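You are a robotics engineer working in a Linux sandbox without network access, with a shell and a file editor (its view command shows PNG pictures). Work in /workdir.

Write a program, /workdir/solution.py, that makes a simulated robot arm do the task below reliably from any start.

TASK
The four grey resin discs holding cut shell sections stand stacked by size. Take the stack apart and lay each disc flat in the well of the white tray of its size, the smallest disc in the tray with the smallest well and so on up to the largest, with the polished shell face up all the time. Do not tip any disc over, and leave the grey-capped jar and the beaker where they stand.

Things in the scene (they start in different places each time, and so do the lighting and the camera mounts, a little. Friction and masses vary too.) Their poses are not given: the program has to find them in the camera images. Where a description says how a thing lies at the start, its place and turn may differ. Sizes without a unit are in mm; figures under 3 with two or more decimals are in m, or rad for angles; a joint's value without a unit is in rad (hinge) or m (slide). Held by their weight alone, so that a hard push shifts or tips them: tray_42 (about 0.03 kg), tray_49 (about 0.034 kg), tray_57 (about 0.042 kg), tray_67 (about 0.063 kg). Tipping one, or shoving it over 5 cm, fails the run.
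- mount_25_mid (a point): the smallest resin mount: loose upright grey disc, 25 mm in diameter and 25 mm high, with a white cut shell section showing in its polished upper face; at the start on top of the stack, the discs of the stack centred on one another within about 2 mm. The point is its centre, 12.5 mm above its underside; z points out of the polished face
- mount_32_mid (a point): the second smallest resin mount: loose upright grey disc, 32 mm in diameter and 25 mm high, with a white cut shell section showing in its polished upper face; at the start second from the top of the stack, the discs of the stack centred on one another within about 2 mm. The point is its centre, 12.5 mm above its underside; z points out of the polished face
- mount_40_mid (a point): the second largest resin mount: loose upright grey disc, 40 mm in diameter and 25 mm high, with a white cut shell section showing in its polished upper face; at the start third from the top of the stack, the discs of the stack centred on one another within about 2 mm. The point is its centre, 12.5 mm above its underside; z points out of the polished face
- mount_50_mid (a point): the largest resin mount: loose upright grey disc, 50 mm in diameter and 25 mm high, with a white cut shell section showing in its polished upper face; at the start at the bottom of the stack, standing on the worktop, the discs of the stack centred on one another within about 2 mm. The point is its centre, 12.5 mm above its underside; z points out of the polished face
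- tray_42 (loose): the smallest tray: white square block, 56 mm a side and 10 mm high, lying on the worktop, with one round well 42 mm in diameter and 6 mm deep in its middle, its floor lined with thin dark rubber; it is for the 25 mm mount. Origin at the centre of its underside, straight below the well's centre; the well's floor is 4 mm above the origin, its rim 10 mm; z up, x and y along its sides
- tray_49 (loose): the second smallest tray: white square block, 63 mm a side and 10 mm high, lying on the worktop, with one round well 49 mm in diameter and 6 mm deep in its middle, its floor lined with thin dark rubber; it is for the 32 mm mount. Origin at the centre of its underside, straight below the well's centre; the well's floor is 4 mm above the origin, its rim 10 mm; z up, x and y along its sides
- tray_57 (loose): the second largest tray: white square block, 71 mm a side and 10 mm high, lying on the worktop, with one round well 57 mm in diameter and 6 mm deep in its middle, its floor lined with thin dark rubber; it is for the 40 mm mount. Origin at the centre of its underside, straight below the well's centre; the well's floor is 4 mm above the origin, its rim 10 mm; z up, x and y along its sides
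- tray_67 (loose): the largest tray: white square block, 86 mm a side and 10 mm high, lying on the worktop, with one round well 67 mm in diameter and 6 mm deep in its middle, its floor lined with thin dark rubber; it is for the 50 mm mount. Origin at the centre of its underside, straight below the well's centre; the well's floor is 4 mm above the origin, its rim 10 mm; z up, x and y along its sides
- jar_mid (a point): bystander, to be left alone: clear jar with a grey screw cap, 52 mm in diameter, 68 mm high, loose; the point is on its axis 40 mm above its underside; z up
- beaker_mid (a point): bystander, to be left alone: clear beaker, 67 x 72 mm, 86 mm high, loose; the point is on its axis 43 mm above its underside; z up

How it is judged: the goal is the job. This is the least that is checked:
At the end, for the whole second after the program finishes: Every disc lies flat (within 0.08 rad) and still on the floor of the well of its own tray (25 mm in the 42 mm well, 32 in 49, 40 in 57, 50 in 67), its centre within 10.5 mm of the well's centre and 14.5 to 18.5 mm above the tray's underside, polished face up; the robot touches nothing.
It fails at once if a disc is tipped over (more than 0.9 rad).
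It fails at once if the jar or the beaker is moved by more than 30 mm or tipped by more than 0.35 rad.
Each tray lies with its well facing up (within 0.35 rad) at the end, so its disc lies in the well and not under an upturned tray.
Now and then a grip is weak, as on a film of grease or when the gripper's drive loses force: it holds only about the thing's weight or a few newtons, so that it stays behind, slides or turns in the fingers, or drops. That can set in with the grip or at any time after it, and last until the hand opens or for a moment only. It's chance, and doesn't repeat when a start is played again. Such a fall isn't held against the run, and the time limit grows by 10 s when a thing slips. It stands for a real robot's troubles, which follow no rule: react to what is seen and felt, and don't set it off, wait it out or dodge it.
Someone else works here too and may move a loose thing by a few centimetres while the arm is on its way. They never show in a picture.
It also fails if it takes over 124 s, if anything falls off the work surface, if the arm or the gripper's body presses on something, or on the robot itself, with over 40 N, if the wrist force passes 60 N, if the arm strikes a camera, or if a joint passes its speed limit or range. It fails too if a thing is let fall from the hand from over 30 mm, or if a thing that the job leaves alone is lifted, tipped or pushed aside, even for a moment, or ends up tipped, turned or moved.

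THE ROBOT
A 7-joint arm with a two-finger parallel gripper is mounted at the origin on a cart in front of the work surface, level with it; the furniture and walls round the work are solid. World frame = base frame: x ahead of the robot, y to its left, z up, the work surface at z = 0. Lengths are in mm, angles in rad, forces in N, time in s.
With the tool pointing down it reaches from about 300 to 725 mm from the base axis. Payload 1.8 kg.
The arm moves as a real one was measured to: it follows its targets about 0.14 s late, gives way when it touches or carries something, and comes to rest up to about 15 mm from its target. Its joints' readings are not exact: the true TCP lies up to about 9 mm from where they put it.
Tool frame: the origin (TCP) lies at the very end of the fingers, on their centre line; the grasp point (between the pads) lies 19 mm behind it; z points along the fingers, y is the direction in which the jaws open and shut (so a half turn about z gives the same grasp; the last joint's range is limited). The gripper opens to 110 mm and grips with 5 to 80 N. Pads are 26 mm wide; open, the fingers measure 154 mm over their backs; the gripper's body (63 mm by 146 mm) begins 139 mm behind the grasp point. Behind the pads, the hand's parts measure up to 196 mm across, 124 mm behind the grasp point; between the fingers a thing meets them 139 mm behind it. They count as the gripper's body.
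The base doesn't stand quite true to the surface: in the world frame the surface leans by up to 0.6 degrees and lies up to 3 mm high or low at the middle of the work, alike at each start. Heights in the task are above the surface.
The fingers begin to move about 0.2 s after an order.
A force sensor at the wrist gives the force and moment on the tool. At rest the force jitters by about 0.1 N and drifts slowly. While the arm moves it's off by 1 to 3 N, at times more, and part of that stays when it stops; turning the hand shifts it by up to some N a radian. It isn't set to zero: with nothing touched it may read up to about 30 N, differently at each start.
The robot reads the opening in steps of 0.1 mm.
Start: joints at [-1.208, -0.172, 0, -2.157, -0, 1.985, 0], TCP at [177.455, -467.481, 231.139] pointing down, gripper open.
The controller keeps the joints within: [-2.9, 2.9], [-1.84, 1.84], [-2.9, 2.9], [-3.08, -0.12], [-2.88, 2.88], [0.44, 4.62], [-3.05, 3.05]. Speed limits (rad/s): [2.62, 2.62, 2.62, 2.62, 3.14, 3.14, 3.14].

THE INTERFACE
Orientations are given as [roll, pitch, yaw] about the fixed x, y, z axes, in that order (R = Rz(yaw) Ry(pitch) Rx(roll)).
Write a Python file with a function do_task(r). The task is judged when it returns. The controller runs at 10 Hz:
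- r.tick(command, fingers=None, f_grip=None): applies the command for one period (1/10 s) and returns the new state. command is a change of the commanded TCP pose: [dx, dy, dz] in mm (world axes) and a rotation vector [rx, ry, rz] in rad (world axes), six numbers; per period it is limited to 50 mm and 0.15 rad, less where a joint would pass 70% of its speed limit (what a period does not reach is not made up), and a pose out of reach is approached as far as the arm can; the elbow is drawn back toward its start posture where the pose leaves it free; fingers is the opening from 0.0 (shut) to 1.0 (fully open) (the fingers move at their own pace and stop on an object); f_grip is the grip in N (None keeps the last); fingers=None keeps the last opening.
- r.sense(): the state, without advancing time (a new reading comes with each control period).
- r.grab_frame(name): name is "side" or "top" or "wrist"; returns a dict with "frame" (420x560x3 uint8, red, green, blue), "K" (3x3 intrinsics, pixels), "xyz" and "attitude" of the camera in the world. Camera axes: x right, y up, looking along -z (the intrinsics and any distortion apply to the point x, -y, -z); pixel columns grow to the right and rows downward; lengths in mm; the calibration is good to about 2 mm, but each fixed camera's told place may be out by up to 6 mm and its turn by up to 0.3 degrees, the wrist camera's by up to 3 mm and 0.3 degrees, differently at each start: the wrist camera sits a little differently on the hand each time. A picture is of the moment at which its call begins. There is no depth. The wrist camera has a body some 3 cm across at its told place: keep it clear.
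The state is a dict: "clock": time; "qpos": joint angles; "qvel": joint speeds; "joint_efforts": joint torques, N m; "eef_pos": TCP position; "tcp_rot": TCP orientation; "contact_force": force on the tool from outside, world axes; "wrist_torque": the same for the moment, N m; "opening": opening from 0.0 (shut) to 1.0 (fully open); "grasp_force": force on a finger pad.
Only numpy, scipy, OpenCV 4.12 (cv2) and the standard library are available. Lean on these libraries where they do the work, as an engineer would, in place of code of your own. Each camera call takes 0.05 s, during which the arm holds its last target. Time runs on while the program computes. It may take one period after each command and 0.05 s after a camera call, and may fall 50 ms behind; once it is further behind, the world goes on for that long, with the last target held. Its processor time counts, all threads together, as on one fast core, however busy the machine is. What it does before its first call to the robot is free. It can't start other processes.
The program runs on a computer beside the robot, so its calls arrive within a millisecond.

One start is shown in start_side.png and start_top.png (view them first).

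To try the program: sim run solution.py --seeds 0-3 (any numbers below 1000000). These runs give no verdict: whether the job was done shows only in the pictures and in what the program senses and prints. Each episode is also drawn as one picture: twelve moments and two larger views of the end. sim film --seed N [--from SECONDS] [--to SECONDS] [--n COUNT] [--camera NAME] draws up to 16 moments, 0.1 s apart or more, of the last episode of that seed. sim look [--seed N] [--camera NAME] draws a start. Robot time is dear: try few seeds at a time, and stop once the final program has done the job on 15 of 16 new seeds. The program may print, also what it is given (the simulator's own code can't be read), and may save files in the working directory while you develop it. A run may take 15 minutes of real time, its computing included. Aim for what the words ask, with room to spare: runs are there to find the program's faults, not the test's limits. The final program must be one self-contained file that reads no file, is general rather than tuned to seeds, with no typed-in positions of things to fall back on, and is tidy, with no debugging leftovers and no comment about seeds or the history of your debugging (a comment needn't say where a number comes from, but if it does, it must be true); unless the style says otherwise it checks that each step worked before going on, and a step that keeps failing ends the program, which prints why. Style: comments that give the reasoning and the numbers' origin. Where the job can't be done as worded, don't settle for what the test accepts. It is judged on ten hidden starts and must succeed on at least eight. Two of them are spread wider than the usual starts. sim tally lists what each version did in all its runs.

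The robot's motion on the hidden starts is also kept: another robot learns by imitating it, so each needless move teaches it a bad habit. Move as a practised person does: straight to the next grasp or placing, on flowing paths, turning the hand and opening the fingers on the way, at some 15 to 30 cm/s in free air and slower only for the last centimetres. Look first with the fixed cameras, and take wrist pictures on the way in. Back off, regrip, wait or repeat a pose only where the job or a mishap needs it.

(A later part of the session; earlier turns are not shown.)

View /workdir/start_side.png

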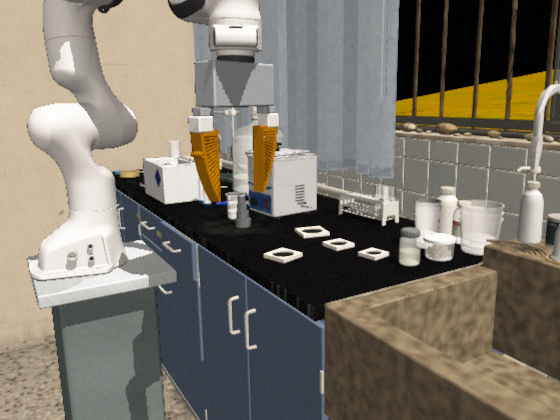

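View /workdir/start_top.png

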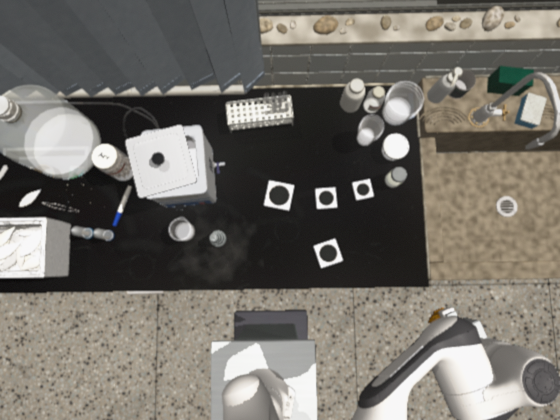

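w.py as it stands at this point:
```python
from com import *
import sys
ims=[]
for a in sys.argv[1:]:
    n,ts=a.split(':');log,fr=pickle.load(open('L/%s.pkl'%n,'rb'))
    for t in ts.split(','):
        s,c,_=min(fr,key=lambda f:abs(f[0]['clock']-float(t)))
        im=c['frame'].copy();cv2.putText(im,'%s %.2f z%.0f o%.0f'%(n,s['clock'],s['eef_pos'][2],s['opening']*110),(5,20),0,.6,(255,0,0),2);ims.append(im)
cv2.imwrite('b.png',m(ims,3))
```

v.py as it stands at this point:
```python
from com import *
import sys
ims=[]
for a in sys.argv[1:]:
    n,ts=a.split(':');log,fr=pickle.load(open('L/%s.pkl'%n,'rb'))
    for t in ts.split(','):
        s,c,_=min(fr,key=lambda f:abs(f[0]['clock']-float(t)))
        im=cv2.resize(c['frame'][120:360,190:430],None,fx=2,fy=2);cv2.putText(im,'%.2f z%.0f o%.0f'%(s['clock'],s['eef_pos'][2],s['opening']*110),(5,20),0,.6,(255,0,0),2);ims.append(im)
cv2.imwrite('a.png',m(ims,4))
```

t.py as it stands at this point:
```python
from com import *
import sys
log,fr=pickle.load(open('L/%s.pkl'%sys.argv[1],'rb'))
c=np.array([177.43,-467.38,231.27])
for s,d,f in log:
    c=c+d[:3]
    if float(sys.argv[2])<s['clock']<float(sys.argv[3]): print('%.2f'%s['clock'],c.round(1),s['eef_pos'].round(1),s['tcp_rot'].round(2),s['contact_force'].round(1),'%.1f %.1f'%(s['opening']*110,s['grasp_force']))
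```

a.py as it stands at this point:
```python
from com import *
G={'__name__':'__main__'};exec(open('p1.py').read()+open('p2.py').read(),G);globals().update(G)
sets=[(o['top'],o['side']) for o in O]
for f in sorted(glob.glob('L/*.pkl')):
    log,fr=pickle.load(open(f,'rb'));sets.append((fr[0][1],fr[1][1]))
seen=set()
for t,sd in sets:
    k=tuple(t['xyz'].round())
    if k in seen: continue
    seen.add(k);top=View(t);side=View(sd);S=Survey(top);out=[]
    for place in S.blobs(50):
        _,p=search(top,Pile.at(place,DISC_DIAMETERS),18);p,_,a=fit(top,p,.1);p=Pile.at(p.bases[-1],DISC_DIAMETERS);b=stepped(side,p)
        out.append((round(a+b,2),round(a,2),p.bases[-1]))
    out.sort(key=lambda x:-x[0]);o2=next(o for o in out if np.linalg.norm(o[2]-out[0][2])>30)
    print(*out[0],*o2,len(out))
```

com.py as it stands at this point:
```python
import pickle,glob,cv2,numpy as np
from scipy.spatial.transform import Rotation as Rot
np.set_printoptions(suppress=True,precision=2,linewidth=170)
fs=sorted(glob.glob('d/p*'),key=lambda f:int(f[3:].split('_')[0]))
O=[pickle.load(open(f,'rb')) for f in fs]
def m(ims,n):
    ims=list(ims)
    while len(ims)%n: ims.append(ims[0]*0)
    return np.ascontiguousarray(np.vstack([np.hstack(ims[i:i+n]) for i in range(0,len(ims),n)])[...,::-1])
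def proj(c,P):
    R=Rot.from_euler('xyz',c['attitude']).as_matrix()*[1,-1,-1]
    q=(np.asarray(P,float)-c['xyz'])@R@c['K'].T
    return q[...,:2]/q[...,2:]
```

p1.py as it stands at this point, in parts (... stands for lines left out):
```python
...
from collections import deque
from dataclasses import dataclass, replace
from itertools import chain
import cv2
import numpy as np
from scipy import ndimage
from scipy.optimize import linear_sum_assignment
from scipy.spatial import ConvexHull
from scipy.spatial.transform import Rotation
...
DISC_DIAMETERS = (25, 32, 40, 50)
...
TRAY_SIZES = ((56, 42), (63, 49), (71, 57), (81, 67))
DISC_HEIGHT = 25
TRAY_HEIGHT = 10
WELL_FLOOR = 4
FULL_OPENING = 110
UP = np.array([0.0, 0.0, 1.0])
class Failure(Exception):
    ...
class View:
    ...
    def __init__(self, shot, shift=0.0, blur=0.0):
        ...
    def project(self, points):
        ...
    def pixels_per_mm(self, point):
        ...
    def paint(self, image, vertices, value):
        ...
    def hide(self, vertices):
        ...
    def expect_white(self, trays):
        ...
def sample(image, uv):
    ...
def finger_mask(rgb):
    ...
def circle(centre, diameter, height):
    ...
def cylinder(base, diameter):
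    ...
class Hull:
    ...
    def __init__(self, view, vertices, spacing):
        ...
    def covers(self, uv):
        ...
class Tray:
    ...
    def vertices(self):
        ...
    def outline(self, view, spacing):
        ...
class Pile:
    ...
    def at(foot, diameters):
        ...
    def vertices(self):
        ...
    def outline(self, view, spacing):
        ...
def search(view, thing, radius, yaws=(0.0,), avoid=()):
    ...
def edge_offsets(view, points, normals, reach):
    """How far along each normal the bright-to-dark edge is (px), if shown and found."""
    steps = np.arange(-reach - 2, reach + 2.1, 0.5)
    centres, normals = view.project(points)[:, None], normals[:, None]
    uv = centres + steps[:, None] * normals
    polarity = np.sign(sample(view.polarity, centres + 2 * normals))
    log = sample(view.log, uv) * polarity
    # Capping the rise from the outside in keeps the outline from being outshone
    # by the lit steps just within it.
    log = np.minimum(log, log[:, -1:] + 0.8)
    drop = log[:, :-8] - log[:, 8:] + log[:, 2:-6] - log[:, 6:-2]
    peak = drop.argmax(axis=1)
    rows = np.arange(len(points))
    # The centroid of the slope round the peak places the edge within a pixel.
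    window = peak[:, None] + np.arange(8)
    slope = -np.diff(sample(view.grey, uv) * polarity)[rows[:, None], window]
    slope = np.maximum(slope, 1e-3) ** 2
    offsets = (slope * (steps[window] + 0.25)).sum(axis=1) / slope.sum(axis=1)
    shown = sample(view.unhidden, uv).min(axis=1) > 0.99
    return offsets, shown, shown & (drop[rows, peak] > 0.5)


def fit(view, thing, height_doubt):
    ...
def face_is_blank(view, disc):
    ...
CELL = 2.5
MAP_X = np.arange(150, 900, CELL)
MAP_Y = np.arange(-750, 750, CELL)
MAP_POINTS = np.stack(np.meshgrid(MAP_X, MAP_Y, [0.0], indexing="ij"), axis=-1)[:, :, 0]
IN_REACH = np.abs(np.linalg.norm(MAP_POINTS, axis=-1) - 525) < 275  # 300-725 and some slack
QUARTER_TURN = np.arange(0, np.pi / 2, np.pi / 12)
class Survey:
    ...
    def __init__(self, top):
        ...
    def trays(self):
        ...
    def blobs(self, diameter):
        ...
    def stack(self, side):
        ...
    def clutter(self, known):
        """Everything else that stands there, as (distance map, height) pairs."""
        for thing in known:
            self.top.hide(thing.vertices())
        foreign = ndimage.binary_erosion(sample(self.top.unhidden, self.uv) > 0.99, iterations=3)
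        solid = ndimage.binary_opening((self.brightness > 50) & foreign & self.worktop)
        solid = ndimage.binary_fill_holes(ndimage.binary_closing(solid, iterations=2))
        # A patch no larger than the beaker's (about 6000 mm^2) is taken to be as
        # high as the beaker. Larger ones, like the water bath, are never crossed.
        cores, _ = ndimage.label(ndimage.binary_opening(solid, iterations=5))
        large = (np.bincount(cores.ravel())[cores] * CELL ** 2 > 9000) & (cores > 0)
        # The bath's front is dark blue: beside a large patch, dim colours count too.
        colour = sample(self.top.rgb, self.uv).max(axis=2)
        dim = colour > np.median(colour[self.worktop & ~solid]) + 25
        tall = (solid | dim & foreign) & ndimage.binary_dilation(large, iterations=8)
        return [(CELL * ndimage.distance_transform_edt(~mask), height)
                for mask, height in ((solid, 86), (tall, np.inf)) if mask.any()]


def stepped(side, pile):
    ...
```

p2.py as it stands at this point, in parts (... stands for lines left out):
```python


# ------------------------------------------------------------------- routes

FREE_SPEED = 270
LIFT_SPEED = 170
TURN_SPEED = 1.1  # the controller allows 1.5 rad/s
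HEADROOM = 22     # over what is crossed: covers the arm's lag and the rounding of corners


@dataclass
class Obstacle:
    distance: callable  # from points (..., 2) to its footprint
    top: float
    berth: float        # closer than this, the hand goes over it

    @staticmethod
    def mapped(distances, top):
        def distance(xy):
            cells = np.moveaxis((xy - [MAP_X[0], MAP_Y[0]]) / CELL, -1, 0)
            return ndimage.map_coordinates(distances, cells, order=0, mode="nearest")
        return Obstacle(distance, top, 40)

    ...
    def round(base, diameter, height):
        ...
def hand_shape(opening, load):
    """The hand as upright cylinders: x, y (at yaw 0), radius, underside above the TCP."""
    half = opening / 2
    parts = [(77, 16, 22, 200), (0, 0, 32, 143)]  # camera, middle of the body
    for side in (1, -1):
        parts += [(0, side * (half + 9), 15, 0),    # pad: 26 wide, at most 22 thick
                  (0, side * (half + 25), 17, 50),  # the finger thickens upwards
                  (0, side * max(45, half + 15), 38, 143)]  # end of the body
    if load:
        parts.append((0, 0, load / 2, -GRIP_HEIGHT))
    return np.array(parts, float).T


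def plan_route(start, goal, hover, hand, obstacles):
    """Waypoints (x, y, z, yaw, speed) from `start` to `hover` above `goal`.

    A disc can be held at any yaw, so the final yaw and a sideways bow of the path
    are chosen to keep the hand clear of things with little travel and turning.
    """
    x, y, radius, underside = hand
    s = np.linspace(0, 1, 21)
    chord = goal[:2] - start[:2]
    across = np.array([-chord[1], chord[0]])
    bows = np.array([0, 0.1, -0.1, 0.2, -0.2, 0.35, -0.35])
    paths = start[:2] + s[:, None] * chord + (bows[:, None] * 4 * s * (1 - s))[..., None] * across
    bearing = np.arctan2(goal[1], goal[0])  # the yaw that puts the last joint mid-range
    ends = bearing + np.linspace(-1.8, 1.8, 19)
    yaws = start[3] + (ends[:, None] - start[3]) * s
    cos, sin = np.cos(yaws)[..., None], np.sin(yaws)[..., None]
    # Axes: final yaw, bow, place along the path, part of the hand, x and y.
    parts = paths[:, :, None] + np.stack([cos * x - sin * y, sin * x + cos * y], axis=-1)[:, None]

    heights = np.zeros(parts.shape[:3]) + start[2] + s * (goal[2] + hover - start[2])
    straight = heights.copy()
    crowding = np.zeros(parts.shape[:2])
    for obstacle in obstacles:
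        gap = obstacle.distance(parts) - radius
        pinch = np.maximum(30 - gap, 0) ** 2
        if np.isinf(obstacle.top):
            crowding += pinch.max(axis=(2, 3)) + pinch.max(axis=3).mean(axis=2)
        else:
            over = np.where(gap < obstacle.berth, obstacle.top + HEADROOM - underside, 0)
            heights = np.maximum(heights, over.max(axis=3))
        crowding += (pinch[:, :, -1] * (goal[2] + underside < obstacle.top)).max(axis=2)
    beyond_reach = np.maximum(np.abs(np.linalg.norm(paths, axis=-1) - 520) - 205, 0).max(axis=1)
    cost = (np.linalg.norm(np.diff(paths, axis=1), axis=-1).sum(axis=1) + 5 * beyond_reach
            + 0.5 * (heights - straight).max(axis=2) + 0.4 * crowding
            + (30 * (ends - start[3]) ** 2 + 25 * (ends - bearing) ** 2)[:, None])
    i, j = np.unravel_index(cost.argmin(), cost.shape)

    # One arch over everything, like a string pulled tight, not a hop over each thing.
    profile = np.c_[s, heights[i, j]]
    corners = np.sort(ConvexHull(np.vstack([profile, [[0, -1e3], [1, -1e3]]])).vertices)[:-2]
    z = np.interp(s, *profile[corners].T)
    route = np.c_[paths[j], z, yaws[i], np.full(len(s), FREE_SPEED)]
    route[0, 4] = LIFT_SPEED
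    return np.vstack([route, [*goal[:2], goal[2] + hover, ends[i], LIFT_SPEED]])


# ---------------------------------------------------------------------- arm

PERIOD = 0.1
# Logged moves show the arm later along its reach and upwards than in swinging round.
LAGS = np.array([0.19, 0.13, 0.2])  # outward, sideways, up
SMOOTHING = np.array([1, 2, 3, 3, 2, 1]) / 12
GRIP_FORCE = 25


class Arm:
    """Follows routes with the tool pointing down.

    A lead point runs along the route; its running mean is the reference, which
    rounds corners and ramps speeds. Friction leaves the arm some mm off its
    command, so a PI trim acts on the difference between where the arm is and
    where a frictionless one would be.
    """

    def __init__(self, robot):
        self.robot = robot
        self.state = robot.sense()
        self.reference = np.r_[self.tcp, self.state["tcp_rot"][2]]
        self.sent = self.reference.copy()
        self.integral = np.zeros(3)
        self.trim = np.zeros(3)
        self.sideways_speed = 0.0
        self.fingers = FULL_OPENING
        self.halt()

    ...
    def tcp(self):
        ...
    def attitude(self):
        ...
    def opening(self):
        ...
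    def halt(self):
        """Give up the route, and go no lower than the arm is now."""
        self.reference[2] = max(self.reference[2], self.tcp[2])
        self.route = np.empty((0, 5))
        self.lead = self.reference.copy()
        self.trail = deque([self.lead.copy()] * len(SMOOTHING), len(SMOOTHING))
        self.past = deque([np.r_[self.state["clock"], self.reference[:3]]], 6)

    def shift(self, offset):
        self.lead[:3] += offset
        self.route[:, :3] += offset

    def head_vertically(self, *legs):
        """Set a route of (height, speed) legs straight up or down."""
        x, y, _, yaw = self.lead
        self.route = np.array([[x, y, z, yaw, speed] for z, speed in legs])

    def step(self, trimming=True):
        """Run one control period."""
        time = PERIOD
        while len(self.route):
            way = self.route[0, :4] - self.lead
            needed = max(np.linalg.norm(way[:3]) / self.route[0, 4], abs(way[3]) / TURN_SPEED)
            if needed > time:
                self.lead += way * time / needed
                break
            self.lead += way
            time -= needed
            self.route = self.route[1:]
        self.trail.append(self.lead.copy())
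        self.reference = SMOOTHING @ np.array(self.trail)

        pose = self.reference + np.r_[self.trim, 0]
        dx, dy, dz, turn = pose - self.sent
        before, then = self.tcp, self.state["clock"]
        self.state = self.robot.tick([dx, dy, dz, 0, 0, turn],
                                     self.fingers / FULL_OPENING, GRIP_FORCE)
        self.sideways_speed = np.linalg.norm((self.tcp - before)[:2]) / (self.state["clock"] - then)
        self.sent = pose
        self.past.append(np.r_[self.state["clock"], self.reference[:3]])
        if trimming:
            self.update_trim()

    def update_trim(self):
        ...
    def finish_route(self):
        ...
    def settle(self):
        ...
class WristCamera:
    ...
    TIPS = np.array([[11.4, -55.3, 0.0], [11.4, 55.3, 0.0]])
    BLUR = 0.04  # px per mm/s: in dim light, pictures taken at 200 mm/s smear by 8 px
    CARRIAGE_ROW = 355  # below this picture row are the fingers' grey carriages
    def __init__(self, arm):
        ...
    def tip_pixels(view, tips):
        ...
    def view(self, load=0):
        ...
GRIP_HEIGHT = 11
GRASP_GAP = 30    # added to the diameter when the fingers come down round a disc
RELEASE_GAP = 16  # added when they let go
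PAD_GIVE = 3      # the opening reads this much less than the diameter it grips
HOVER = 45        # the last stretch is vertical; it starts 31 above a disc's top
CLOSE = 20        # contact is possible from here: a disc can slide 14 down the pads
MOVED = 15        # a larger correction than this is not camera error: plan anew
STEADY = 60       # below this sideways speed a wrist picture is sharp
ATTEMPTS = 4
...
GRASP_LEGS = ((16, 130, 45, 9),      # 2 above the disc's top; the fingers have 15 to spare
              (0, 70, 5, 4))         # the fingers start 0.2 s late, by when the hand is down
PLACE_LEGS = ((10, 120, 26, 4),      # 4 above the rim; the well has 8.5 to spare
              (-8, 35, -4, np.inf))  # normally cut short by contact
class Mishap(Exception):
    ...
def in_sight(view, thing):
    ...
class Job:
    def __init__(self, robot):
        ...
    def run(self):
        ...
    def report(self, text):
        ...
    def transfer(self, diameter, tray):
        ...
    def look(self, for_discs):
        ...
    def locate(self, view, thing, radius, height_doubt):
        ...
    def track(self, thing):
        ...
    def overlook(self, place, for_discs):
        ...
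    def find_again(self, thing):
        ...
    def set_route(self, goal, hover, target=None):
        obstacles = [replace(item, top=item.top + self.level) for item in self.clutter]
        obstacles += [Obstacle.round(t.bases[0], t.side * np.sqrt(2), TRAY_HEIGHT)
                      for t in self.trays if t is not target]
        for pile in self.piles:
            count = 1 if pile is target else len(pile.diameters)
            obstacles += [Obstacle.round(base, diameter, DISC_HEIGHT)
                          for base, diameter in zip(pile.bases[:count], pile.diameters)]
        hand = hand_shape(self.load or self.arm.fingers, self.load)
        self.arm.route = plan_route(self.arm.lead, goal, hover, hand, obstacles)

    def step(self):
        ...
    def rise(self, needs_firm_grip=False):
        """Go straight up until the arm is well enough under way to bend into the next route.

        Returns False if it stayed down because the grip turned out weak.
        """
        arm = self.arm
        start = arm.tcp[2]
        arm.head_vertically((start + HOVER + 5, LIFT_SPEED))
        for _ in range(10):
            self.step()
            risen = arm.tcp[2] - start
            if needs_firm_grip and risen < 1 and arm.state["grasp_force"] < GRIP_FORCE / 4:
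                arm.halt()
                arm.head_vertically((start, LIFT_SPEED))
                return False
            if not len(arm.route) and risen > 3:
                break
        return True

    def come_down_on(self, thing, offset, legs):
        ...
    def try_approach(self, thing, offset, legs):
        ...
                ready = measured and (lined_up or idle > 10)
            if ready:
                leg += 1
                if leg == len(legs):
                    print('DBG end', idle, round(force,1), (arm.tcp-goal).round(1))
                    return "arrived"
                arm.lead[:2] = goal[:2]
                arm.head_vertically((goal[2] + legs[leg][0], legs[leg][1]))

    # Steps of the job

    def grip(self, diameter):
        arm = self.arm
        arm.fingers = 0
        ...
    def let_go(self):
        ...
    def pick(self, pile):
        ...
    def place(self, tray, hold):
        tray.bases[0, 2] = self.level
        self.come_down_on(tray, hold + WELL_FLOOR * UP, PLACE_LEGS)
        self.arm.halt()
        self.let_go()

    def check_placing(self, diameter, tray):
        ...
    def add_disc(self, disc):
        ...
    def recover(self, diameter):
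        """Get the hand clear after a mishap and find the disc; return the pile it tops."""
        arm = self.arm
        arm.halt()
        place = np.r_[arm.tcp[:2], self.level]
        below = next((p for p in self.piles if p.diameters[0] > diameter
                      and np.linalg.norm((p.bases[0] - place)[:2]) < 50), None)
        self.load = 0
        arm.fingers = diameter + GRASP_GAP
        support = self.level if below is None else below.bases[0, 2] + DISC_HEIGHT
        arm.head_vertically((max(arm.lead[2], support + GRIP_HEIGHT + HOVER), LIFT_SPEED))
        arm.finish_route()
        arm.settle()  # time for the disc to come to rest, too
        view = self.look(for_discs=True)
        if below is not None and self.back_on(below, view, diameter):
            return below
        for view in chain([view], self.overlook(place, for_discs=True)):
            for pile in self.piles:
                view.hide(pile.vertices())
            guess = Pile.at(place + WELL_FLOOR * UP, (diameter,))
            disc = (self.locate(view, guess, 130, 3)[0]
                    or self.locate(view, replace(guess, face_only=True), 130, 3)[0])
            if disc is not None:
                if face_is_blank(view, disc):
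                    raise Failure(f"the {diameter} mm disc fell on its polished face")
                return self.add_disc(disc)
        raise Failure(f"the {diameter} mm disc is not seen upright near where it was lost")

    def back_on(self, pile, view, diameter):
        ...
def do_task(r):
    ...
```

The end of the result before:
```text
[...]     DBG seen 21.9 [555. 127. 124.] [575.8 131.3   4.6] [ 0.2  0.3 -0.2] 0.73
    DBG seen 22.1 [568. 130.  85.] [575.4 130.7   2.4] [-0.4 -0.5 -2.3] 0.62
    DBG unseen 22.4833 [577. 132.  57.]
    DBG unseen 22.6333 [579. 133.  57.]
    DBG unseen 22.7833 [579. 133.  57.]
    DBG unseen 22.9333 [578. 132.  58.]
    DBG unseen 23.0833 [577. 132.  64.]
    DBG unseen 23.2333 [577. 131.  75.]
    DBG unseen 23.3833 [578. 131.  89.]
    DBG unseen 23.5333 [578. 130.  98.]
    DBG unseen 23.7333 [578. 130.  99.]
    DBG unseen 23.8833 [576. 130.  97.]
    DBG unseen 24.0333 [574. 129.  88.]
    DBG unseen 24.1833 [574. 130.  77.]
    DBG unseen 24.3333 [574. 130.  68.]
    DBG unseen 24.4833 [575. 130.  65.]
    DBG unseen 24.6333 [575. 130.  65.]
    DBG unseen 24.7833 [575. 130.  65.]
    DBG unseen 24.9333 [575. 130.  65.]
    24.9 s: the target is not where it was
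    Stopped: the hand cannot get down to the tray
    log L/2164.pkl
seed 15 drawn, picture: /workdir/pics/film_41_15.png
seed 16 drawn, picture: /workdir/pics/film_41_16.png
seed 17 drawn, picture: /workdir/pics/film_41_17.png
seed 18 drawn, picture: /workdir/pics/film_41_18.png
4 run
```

```bash
cd /workdir; python3 w.py 2164:5.8,6.9,7.1,7.6,9.4,11.4 ; python3 v.py 2159:7.5,8.2,9.3,22.3 2160:14.8 2018:8.7 2163:3.7,4; python3 t.py 2164 5 10 | awk 'NR%2'
```

View /workdir/b.png

View /workdir/a.png

View /workdir/pics/film_41_18.png

```text
5.10 [441.6 -77.2 133.4] [ 443.9 -102.   129.3] [-3.14  0.02 -0.33] [-3.6 -3.7  0. ] 21.8 25.0
5.30 [449.8 -43.4 131.9] [448.1 -66.2 127.2] [-3.14  0.02 -0.11] [-2.2 -3.6 -0.5] 21.8 25.0
5.55 [460.9 -10.5 127.7] [454.9 -27.7 127.8] [-3.14  0.01  0.14] [-1.7 -5.6 -0.1] 21.8 25.0
5.75 [477.1  21.2 121.8] [460.7  -1.5 126.7] [3.14 0.   0.33] [-2.4 -5.9 -0.7] 21.8 25.0
6.06 [495.7  53.7 119.7] [474.3  33.1 120.8] [-3.14 -0.    0.56] [-3.  -4.5 -0.4] 21.8 25.0
6.31 [511.7  87.  119.2] [495.2  68.1 120.1] [-3.14 -0.01  0.79] [-3.8 -4.3 -0.1] 21.8 25.0
6.51 [534.5 113.7 120.1] [511.9  95.9 119.4] [ 3.14 -0.01  0.99] [-3.  -4.4  0.1] 21.8 25.0
6.76 [561.1 127.3 115.2] [536.6 120.3 119.7] [ 3.13 -0.01  1.2 ] [-2.8 -4.  -0.2] 21.8 25.0
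7.01 [575.  130.5  95.5] [562.1 130.5 109. ] [ 3.14 -0.01  1.36] [-2.4 -5.   0.5] 21.8 25.0
7.26 [580.4 130.3  70.2] [570.4 130.7  82.9] [-3.13 -0.01  1.4 ] [-2.6 -5.6  0.8] 21.8 25.0
7.46 [581.7 130.7  48.3] [573.9 130.9  62. ] [-3.13 -0.01  1.41] [-1.5 -4.2  1.2] 21.8 25.0
7.76 [577.8 130.1  73.5] [579.8 131.6  59.1] [-3.14 -0.01  1.41] [-1.7 -4.8  0.1] 21.8 25.0
8.06 [574.9 129.3  92.2] [579.5 130.4  69.5] [-3.14 -0.    1.41] [-1.2 -4.9 -0.9] 21.8 25.0
8.36 [574.2 131.  106.1] [578.7 128.   91.3] [3.14 0.01 1.42] [-2.  -5.2  0.2] 21.8 25.0
8.66 [573.1 131.7  91.6] [578.2 128.9  97.8] [3.13 0.01 1.42] [-1.9 -4.6  0.7] 21.8 25.0
8.96 [574.4 132.2  70.1] [573.9 127.9  83.7] [3.14 0.01 1.42] [-1.6 -5.   0.3] 21.8 25.0
9.26 [576.  132.8  63.5] [574.6 129.   64.2] [-3.14  0.01  1.42] [-1.7 -4.7 -0.1] 21.8 25.0
9.56 [576.  132.9  64.2] [575.  128.7  61.5] [-3.14  0.01  1.42] [-1.9 -5.   0.5] 21.8 25.0
9.86 [576.2 133.6  65. ] [575.  128.9  61.4] [-3.14  0.01  1.42] [-2.3 -4.9  0.3] 21.8 25.0
```

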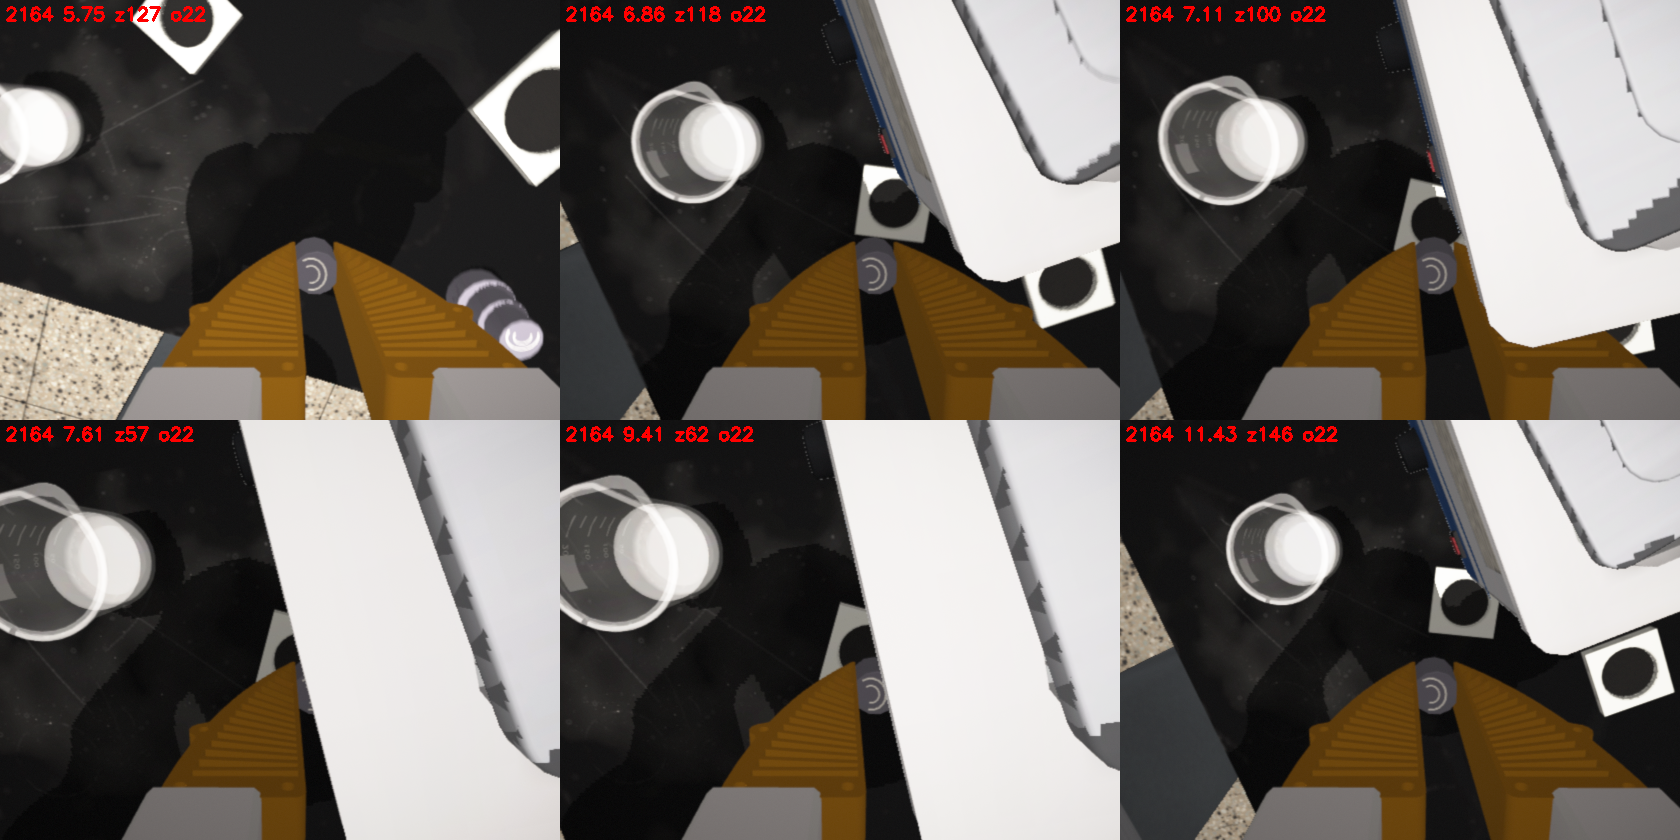

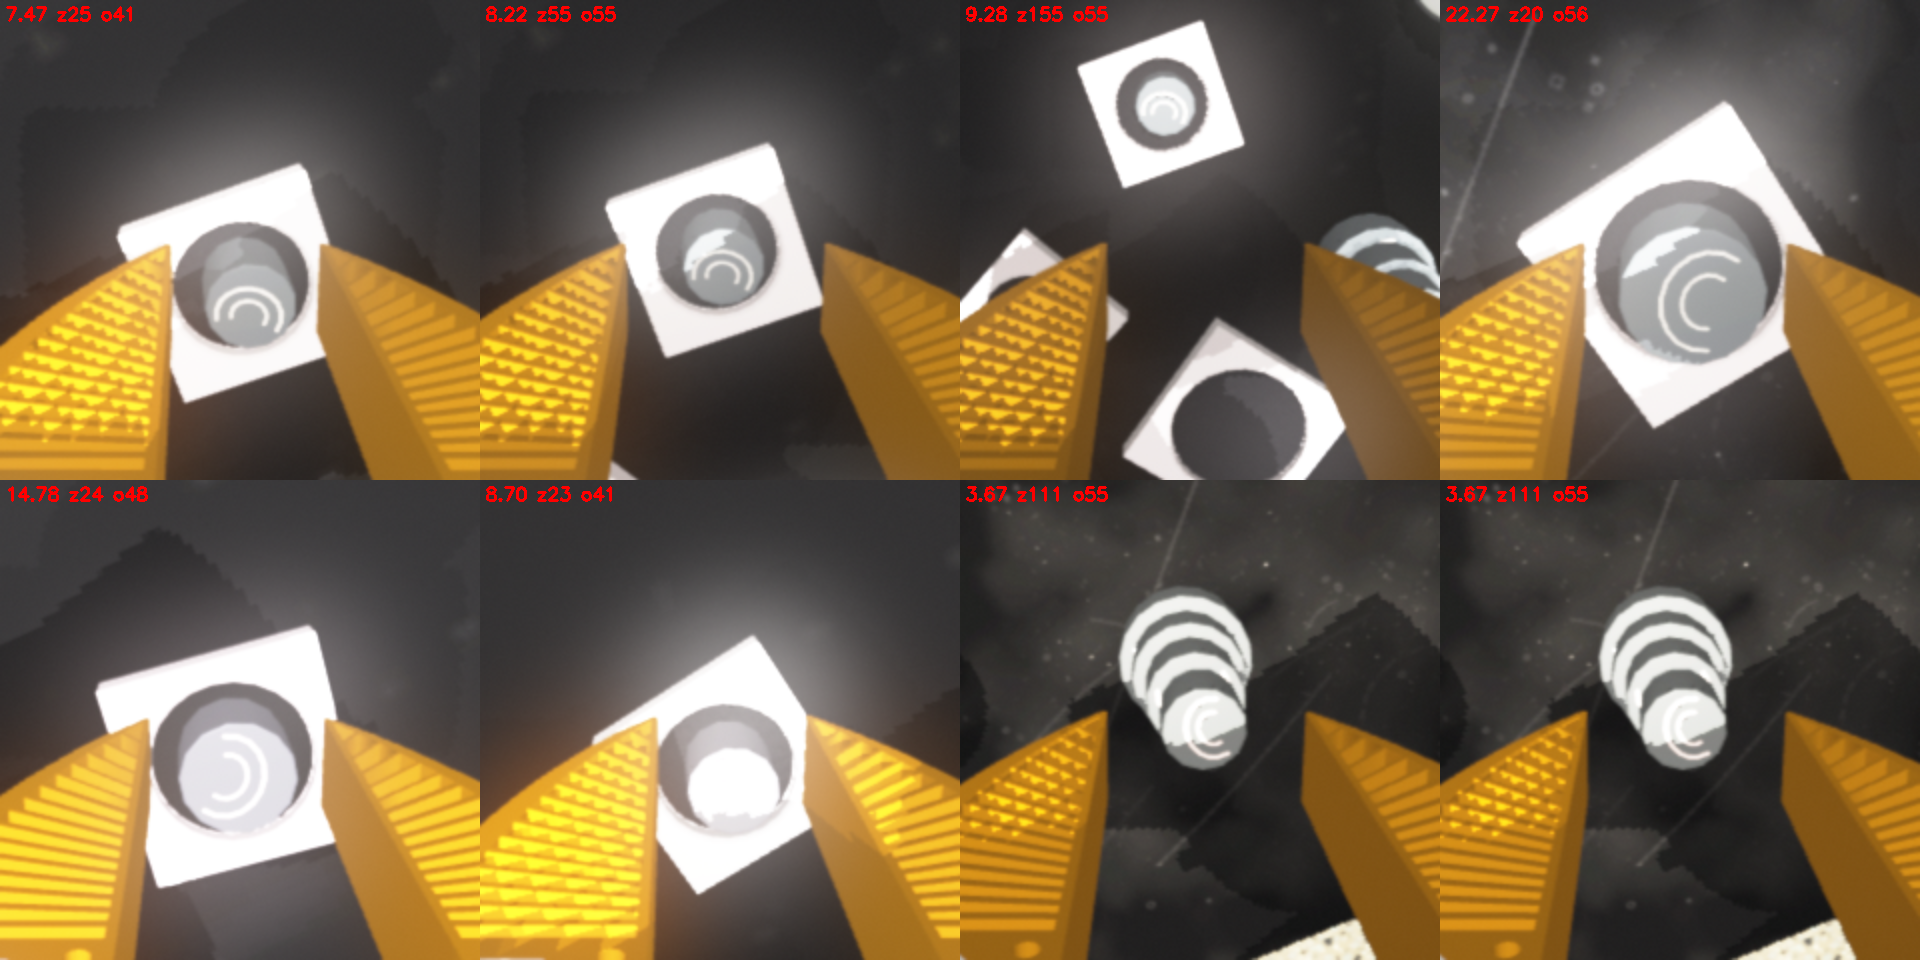

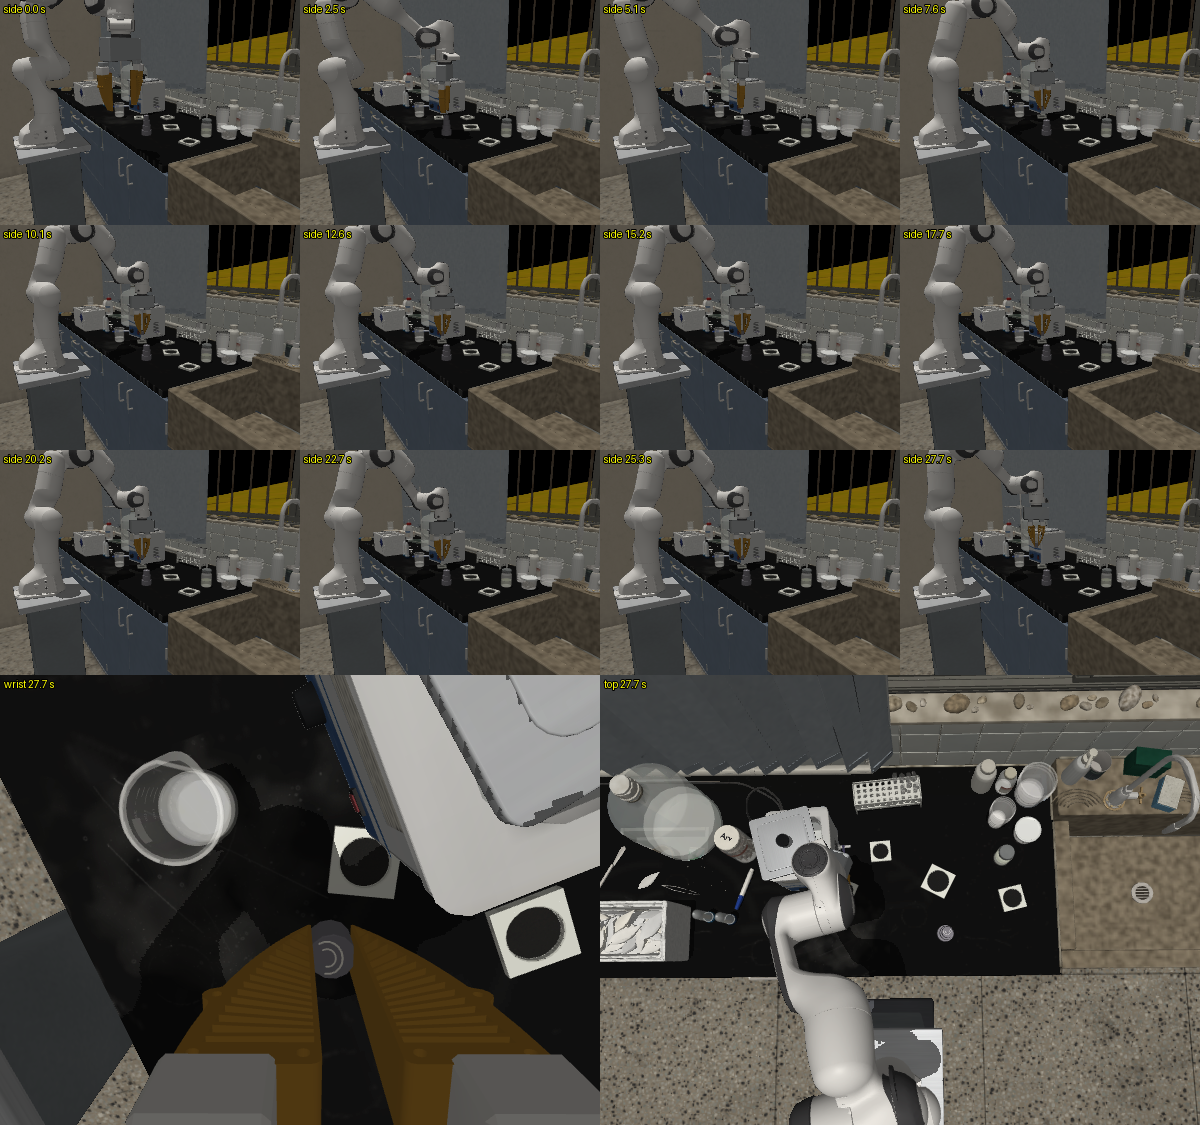

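```bash
cd /workdir; python3 - <<'E'
s=open('p1.py').read()
def rep(a,b):
    global s
    assert s.count(a)==1,(s.count(a),a);s=s.replace(a,b)
rep("drop[rows, peak] > 0.5","drop[rows, peak] > 0.25")
rep("""as (distance map, height) pairs.""","""as (signed distance map, height, berth).""")
rep("""        # high as the beaker. Larger ones, like the water bath, are never crossed.
""","""        # high as the beaker, and a larger one as high as the water bath, whose
        # lid is at about 230 in the side picture.
""")
rep("""        return [(CELL * ndimage.distance_transform_edt(~mask), height)
                for mask, height in ((solid, 86), (tall, np.inf)) if mask.any()]
""","""        edt = ndimage.distance_transform_edt
        # The jar and the beaker must not even be grazed, hence their wider berth.
        return [(CELL * (edt(~mask) - edt(mask)), height, berth)
                for mask, height, berth in ((solid & ~tall, 86, 40), (tall, 230, 25)) if mask.any()]
""")
open('p1.py','w').write(s)
s=open('p2.py').read()
rep("def mapped(distances, top):","def mapped(distances, top, berth):")
rep("return Obstacle(distance, top, 40)","return Obstacle(distance, top, berth)")
a=s.index("def plan_route(");b=s.index("# ---------------------------------------------------------------------- arm")
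s=s[:a]+'''def leans_away(goal, obstacles):
    """Ways to lean the hand (sideways mm per mm of height) from a tall thing beside the goal.

    Only a tray pushed right up to the water bath needs it. A disc set down on its
    edge at these angles drops at most 6 mm on to its underside.
    """
    tallest = max(obstacles, key=lambda obstacle: obstacle.top)
    ring = circle(goal, 40, 0)[:, :2]
    if tallest.top < goal[2] + BODY_HEIGHT or tallest.distance(ring).min() > 40:
        return [np.zeros(2)]
    away = tallest.distance(ring) @ (ring - goal[:2])
    return [angle * away / np.linalg.norm(away) for angle in (0, 0.12, 0.24)]


def plan_route(start, goal, hover, lean, hand, obstacles):
    """The cost and the waypoints of a way from the pose `start` to `hover` above `goal`.

    A pose is x, y, z, yaw and the lean in x and y; a waypoint is a pose and a speed.
    A disc can be held at any yaw, so the final yaw and a sideways bow of the path
    are chosen to keep the hand clear of things with little travel and turning.
    """
    x, y, radius, underside = hand
    s = np.linspace(0, 1, 21)
    chord = goal[:2] - start[:2]
    across = np.array([-chord[1], chord[0]])
    bows = np.array([0, 0.1, -0.1, 0.25, -0.25])
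    paths = start[:2] + s[:, None] * chord + (bows[:, None] * 4 * s * (1 - s))[..., None] * across
    bearing = np.arctan2(goal[1], goal[0])  # the yaw that puts the last joint mid-range
    ends = bearing + np.linspace(-2.6, 2.6, 27)  # that joint stops at 3.05
    yaws = start[3] + (ends[:, None] - start[3]) * s
    leans = start[4:] + s[:, None] * (lean - start[4:])
    cos, sin = np.cos(yaws)[..., None], np.sin(yaws)[..., None]
    # Axes: final yaw, bow, place along the path, part of the hand, x and y.
    parts = (paths[:, :, None] + leans[:, None] * underside[:, None]
             + np.stack([cos * x - sin * y, sin * x + cos * y], axis=-1)[:, None])

    straight = start[2] + s * (goal[2] + hover - start[2])
    heights = np.zeros(parts.shape[:3]) + straight
    crowding = np.zeros(parts.shape[:2])
    for obstacle in obstacles:
        gap = obstacle.distance(parts) - radius
        over = np.where(gap < obstacle.berth, obstacle.top + HEADROOM - underside, 0)
        heights = np.maximum(heights, over.max(axis=3))
        # At the goal there is no going over. Places are known to about 14 mm, so
        # a gap under 30 is unwelcome and one under 14 is a risk.
        last = gap[:, :, -1, goal[2] + underside < obstacle.top]
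        crowding += (0.3 * np.maximum(30 - last, 0) ** 2
                     + 3 * np.maximum(14 - last, 0) ** 2).sum(axis=2)
    # All costs are in mm of travel. The tool points down from 300 to 725 from the base.
    beyond_reach = np.maximum(np.abs(np.linalg.norm(paths, axis=-1) - 520) - 205, 0).max(axis=1)
    cost = (np.linalg.norm(np.diff(paths, axis=1), axis=-1).sum(axis=1) + 5 * beyond_reach
            + 0.7 * (heights - straight).max(axis=2) + crowding + 2000 * np.linalg.norm(lean)
            + (30 * (ends - start[3]) ** 2 + 25 * (ends - bearing) ** 2)[:, None])
    i, j = np.unravel_index(cost.argmin(), cost.shape)

    # One arch over everything, like a string pulled tight, not a hop over each thing.
    profile = np.c_[s, heights[i, j]]
    corners = np.sort(ConvexHull(np.vstack([profile, [[0, -1e3], [1, -1e3]]])).vertices)[:-2]
    z = np.interp(s, *profile[corners].T)
    route = np.c_[paths[j], z, yaws[i], leans, np.full(len(s), FREE_SPEED)]
    route[0, -1] = LIFT_SPEED
    return cost[i, j], np.vstack([route, [*(goal + hover * UP), ends[i], *lean, LIFT_SPEED]])


'''+s[b:]
rep("HEADROOM = 22     #","BODY_HEIGHT = 143  # the hand's wide parts begin 124 above the grasp point, 19 above the TCP\nHEADROOM = 22     #")
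rep("(0, 0, 32, 143)","(0, 0, 32, BODY_HEIGHT)");rep("38, 143)]","38, BODY_HEIGHT)]")
rep('''self.state["tcp_rot"][2]]
        self.sent = self.reference.copy()''','''self.state["tcp_rot"][2], 0, 0]
        self.sent = (self.tcp, attitude_of(self.reference))''')
rep('''class Arm:
    """Follows routes with the tool pointing down.
''','''def attitude_of(pose):
    yaw, lean_x, lean_y = pose[3:]
    return Rotation.from_rotvec([-lean_y, lean_x, 0]) * Rotation.from_euler("xyz", [np.pi, 0, yaw])


class Arm:
    """Follows routes smoothly.
''')
rep("np.empty((0, 5))","np.empty((0, 7))")
rep("""        x, y, _, yaw = self.lead
        self.route = np.array([[x, y, z, yaw, speed] for z, speed in legs])
""","""        self.route = np.array([[*self.lead[:2], z, *self.lead[3:], speed]], float)
""")
rep('''    def head_vertically(self, *legs):
        """Set a route of (height, speed) legs straight up or down."""
''','''    def head_vertically(self, z, speed=LIFT_SPEED):
''')
rep("head_vertically((start + HOVER + 5, LIFT_SPEED))","head_vertically(start + HOVER + 5)")
rep("head_vertically((start, LIFT_SPEED))","head_vertically(start)")
rep("head_vertically((goal[2] + legs[leg][0], legs[leg][1]))","head_vertically(goal[2] + legs[leg][0], legs[leg][1])")
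rep("head_vertically((max(arm.lead[2], support + GRIP_HEIGHT + HOVER), LIFT_SPEED))","head_vertically(max(arm.lead[2], support + GRIP_HEIGHT + HOVER))")
rep("""self.route[0, :4] - self.lead
            needed = max(np.linalg.norm(way[:3]) / self.route[0, 4], abs(way[3]) / TURN_SPEED)
""","""self.route[0, :-1] - self.lead
            needed = max(np.linalg.norm(way[:3]) / self.route[0, -1],
                         np.linalg.norm(way[3:] * [1, 3, 3]) / TURN_SPEED)  # lean a third as fast
""")
a=s.index("        pose = self.reference + np.r_[self.trim, 0]");b=s.index("        self.sideways_speed = np.linalg")
s=s[:a]+'''        position, attitude = self.reference[:3] + self.trim, attitude_of(self.reference)
        command = np.r_[position - self.sent[0], (attitude * self.sent[1].inv()).as_rotvec()]
        before, then = self.tcp, self.state["clock"]
        self.state = self.robot.tick(command, self.fingers / FULL_OPENING, GRIP_FORCE)
'''+s[b:]
rep("self.sent = pose","self.sent = (position, attitude)")
rep("""        self.arm.route = plan_route(self.arm.lead, goal, hover, hand, obstacles)
""","""        leans = leans_away(goal, obstacles) if self.load else [np.zeros(2)]
        plans = [plan_route(self.arm.lead, goal, hover, lean, hand, obstacles) for lean in leans]
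        self.arm.route = min(plans, key=lambda plan: plan[0])[1]
        if abs(self.arm.route[-1,3]-self.arm.lead[3])>.9 or self.arm.route[-1,4]: print('DBG route',self.arm.lead.round(2),self.arm.route[-1].round(2),self.arm.route[:,2].max().round(),[round(p[0]) for p in plans])
""")
rep("        self.come_down_on(tray, hold","        self.come_down_on(tray, hold")
open('p2.py','w').write(s)
E
cat > c.py <<'E'
from com import *
import sys
G={'__name__':'__main__'};exec(open('p1.py').read()+open('p2.py').read(),G);globals().update(G)
def vw(c):
    v=View(c);v.unhidden[cv2.dilate(finger_mask(v.rgb).astype('u1'),np.ones((5,5)))>0]=0;v.unhidden[355:]=0;return v
for f in sorted(glob.glob('L/*.pkl'))[3:]:
    log,fr=pickle.load(open(f,'rb'));S=Survey(View(fr[0][1]));T=S.trays();out=f
    for k in range(4):
      d=DISC_DIAMETERS[k]
      for s,c,_ in fr[3:]:
        if abs(s['opening']*110-d-16)<1 and s['eef_pos'][2]<40 and np.linalg.norm((s['eef_pos']-T[k].bases[0])[:2])<45:
            v=vw(c);v.hide(cylinder(s['eef_pos']-15*UP,d+6));tr=fit(v,search(v,T[k],45,QUARTER_TURN)[1],10)[0]
            v=vw(c);v.expect_white([tr]);e=Pile.at(tr.bases[0]+4*UP,(d,))
            r=[fit(v,replace(e,face_only=fo),.5)[2] for fo in (0,1)]
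            wrong=max(fit(v,replace(e,face_only=fo,bases=e.bases+[10*np.cos(a),10*np.sin(a),0]),.5)[2] for fo in (0,1) for a in range(6))
            out+=' | %.2f %.2f (%.2f)'%(*r,wrong);break
    print(out)
E
python3 c.py; python3 a.py | cut -c1-70
cat p1.py p2.py wrap.py > dev.py; sim run dev.py --seeds 18 | grep -v "DBG seen.* \(0.9[0-9]*\|1.0\)$"
```

```text
L/1637.pkl | 0.84 0.73 (0.78) | 0.93 0.72 (0.38) | 0.96 0.72 (0.39) | 0.97 0.88 (0.38)
L/1638.pkl | 0.94 0.65 (0.35) | 0.97 0.60 (0.39) | 0.99 0.66 (0.41) | 0.99 0.86 (0.33)
L/1639.pkl | 0.66 0.62 (0.45) | 0.75 0.70 (0.42) | 0.81 0.72 (0.47) | 0.92 0.92 (0.44)
L/1640.pkl | 0.78 0.74 (0.50) | 0.72 0.80 (0.40) | 0.86 0.76 (0.42) | 0.87 0.89 (0.38)
L/1821.pkl | 0.94 0.74 (0.49) | 0.98 0.80 (0.39) | 0.97 0.87 (0.38) | 0.99 0.81 (0.32)
L/1822.pkl | 0.71 0.67 (0.44) | 0.82 0.78 (0.45) | 0.74 0.68 (0.44) | 0.86 0.82 (0.38)
L/1823.pkl | 0.68 0.60 (0.38) | 0.87 0.85 (0.44) | 0.80 0.82 (0.35) | 0.78 0.82 (0.36)
L/1824.pkl | 0.82 0.70 (0.46) | 0.92 0.80 (0.44) | 0.82 0.74 (0.40) | 0.93 0.84 (0.38)
L/1853.pkl | 0.58 0.67 (0.43) | 0.41 0.73 (0.37) | 0.57 0.79 (0.33)
L/1861.pkl | 0.88 0.67 (0.45) | 0.97 0.80 (0.40) | 0.68 0.54 (0.36) | 0.82 0.65 (0.34)
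L/1869.pkl | 0.64 0.52 (0.43) | 0.39 0.48 (0.38) | 0.85 0.82 (0.33) | 0.83 0.82 (0.40)
L/1890.pkl | 0.74 0.74 (0.50) | 0.77 0.78 (0.43) | 0.77 0.85 (0.37) | 0.89 0.81 (0.38)
L/2018.pkl | 0.54 0.65 (0.45) | 0.44 0.71 (0.39) | 0.55 0.84 (0.36) | 0.68 0.84 (0.34)
L/2040.pkl
L/2042.pkl | 1.00 0.84 (0.41) | 0.84 0.72 (0.39)
L/2044.pkl | 0.70 0.70 (0.39)
L/2159.pkl | 1.00 0.77 (0.48) | 0.85 0.89 (0.50) | 0.80 0.84 (0.35) | 0.94 0.94 (0.39)
L/2160.pkl | 0.66 0.65 (0.51) | 0.72 0.65 (0.40) | 0.76 0.74 (0.37) | 0.71 0.72 (0.40)
L/2163.pkl | 0.86 0.84 (0.49) | 0.97 0.91 (0.40) | 0.89 0.91 (0.44) | 0.82 0.85 (0.35)
L/2164.pkl
1.84 1.0 [555.01 -50.06   0.  ] 1.23 0.57 [ 659.92 -373.54    0.  ] 9
1.54 0.83 [504.15 147.8   -0.  ] 1.12 0.48 [ 636.91 -321.15    0.  ] 1
1.7 0.75 [ 369.02 -261.77    0.  ] 1.13 0.49 [ 612.77 -410.6     0.  ]
1.93 0.96 [ 594.44 -291.01    0.  ] 1.16 0.52 [ 618.04 -413.6     0.  
1.77 1.0 [579.63 -51.23   0.  ] 1.29 0.6 [ 661.59 -368.01    0.  ] 18
1.85 0.95 [ 671.58 -147.33    0.  ] 1.3 0.56 [ 609.31 -340.11    0.  ]
1.71 0.88 [ 534.31 -132.43    0.  ] 1.16 0.53 [ 644.21 -409.09    0.  
1.67 0.88 [ 489.51 -393.41   -0.  ] 1.05 0.48 [ 640.29 -392.94    0.  
1.76 0.85 [ 500.03 -259.12    0.  ] 1.16 0.52 [418.5  253.51   0.  ] 1
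1.73 0.88 [ 406.5  -247.88    0.  ] 1.13 0.55 [ 612.62 -404.19    0.  
1.74 0.96 [ 682.25 -190.76    0.  ] 1.26 0.57 [ 606.81 -384.54    0.  
1.62 0.94 [542.38  36.95   0.  ] 1.08 0.51 [ 643.86 -425.91    0.  ] 1
1.71 0.94 [553.69  89.12   0.  ] 1.12 0.42 [ 604.85 -334.93    0.  ] 1
1.85 0.94 [ 584.12 -187.96    0.  ] 1.21 0.52 [ 683.14 -365.37    0.  
1.83 0.84 [ 458.75 -403.33    0.  ] 1.21 0.58 [ 620.15 -410.68    0.  
1.73 0.82 [ 489.37 -351.85   -0.  ] 1.18 0.47 [ 636.78 -357.02    0.  
1.74 0.83 [ 536.47 -252.83    0.  ] 1.07 0.49 [438.85 199.51   0.  ] 9
1.73 0.92 [445.58 165.63  -0.  ] 1.16 0.5 [ 652.38 -336.91    0.  ] 5
1.8 0.86 [ 434.1  -165.99    0.  ] 1.11 0.46 [ 669.14 -348.22    0.  ]
seed 18: ran (40.29 s, 0.34 s of it while the program computed)
  peaks (forces smoothed over 0.04 s; joint_speed as a share of its limit): {'wrist_N': 6.66, 'joint_speed': 0.51}; upsets: ['tray_42 was moved 35 mm at 5.4 s']
  printed:
    DBG end 6 -0.2 [2.4 0.7 4.3]
    DBG grip 21.8 25.0 [ 0.9  0.5 12. ]
    DBG route [ 435.41 -174.15  137.97   -0.77    0.      0.  ] [541.45 117.46  61.97  -2.19  -0.    -0.   170.  ] 138.0 [592, 719, 815]
    DBG unseen 6.3583 [534. 116.  92.]
    DBG unseen 6.5083 [536. 119.  77.]
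    DBG unseen 6.6583 [538. 117.  67.]
    DBG unseen 6.8083 [540. 115.  63.]
    DBG unseen 6.9583 [541. 116.  64.]
    DBG unseen 7.1083 [541. 118.  63.]
    DBG unseen 7.2583 [541. 118.  63.]
    7.3 s: the target is not where it was
    DBG route [541.45 117.46  61.97  -2.19   0.     0.  ] [502.   108.97 150.97  -1.19   0.     0.   170.  ] 151.0 [153]
    DBG route [502.   108.97 150.97  -1.19   0.     0.  ] [ 5.7546e+02  1.3263e+02  6.9010e+01 -2.1700e+00 -1.2000e-01 -2.1000e-01
      1.7000e+02] 264.0 [4011, 1570, 1450]
    DBG touch 5.3 [ 0.4  0.6 -2.2]
    DBG placed 0.6
    14.4 s: the 25 mm disc lies in its well, 1.1 mm off centre
    DBG end 6 -0.4 [-0.7 -1.1  4. ]
    DBG grip 28.9 25.0 [-0.3 -0.9 12.3]
    19.2 s: the grip on the 32 mm disc is weak: gripping again
    DBG touch 2.9 [ 0.5 -0.9 -1.8]
    DBG placed 0.98
    24.3 s: the 32 mm disc lies in its well, 1.2 mm off centre
    DBG end 6 -0.8 [-1.5  0.9  2.5]
    DBG grip 35.3 25.0 [-1.5 -0.  12.3]
    DBG touch 4.9 [ 0.4  1.4 -0.9]
    DBG placed 1.0
    31.5 s: the 40 mm disc lies in its well, 0.8 mm off centre
    DBG end 6 0.0 [-1.5  1.1  3. ]
    DBG grip 45.5 25.0 [-1.3  0.6 12.8]
    DBG touch 14.0 [ 0.  -0.1 -1.9]
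    DBG placed 1.0
    38.3 s: the 50 mm disc lies in its well, 1.2 mm off centre
    log L/2313.pkl
seed 18 drawn, picture: /workdir/pics/film_42_18.png
1 run
```

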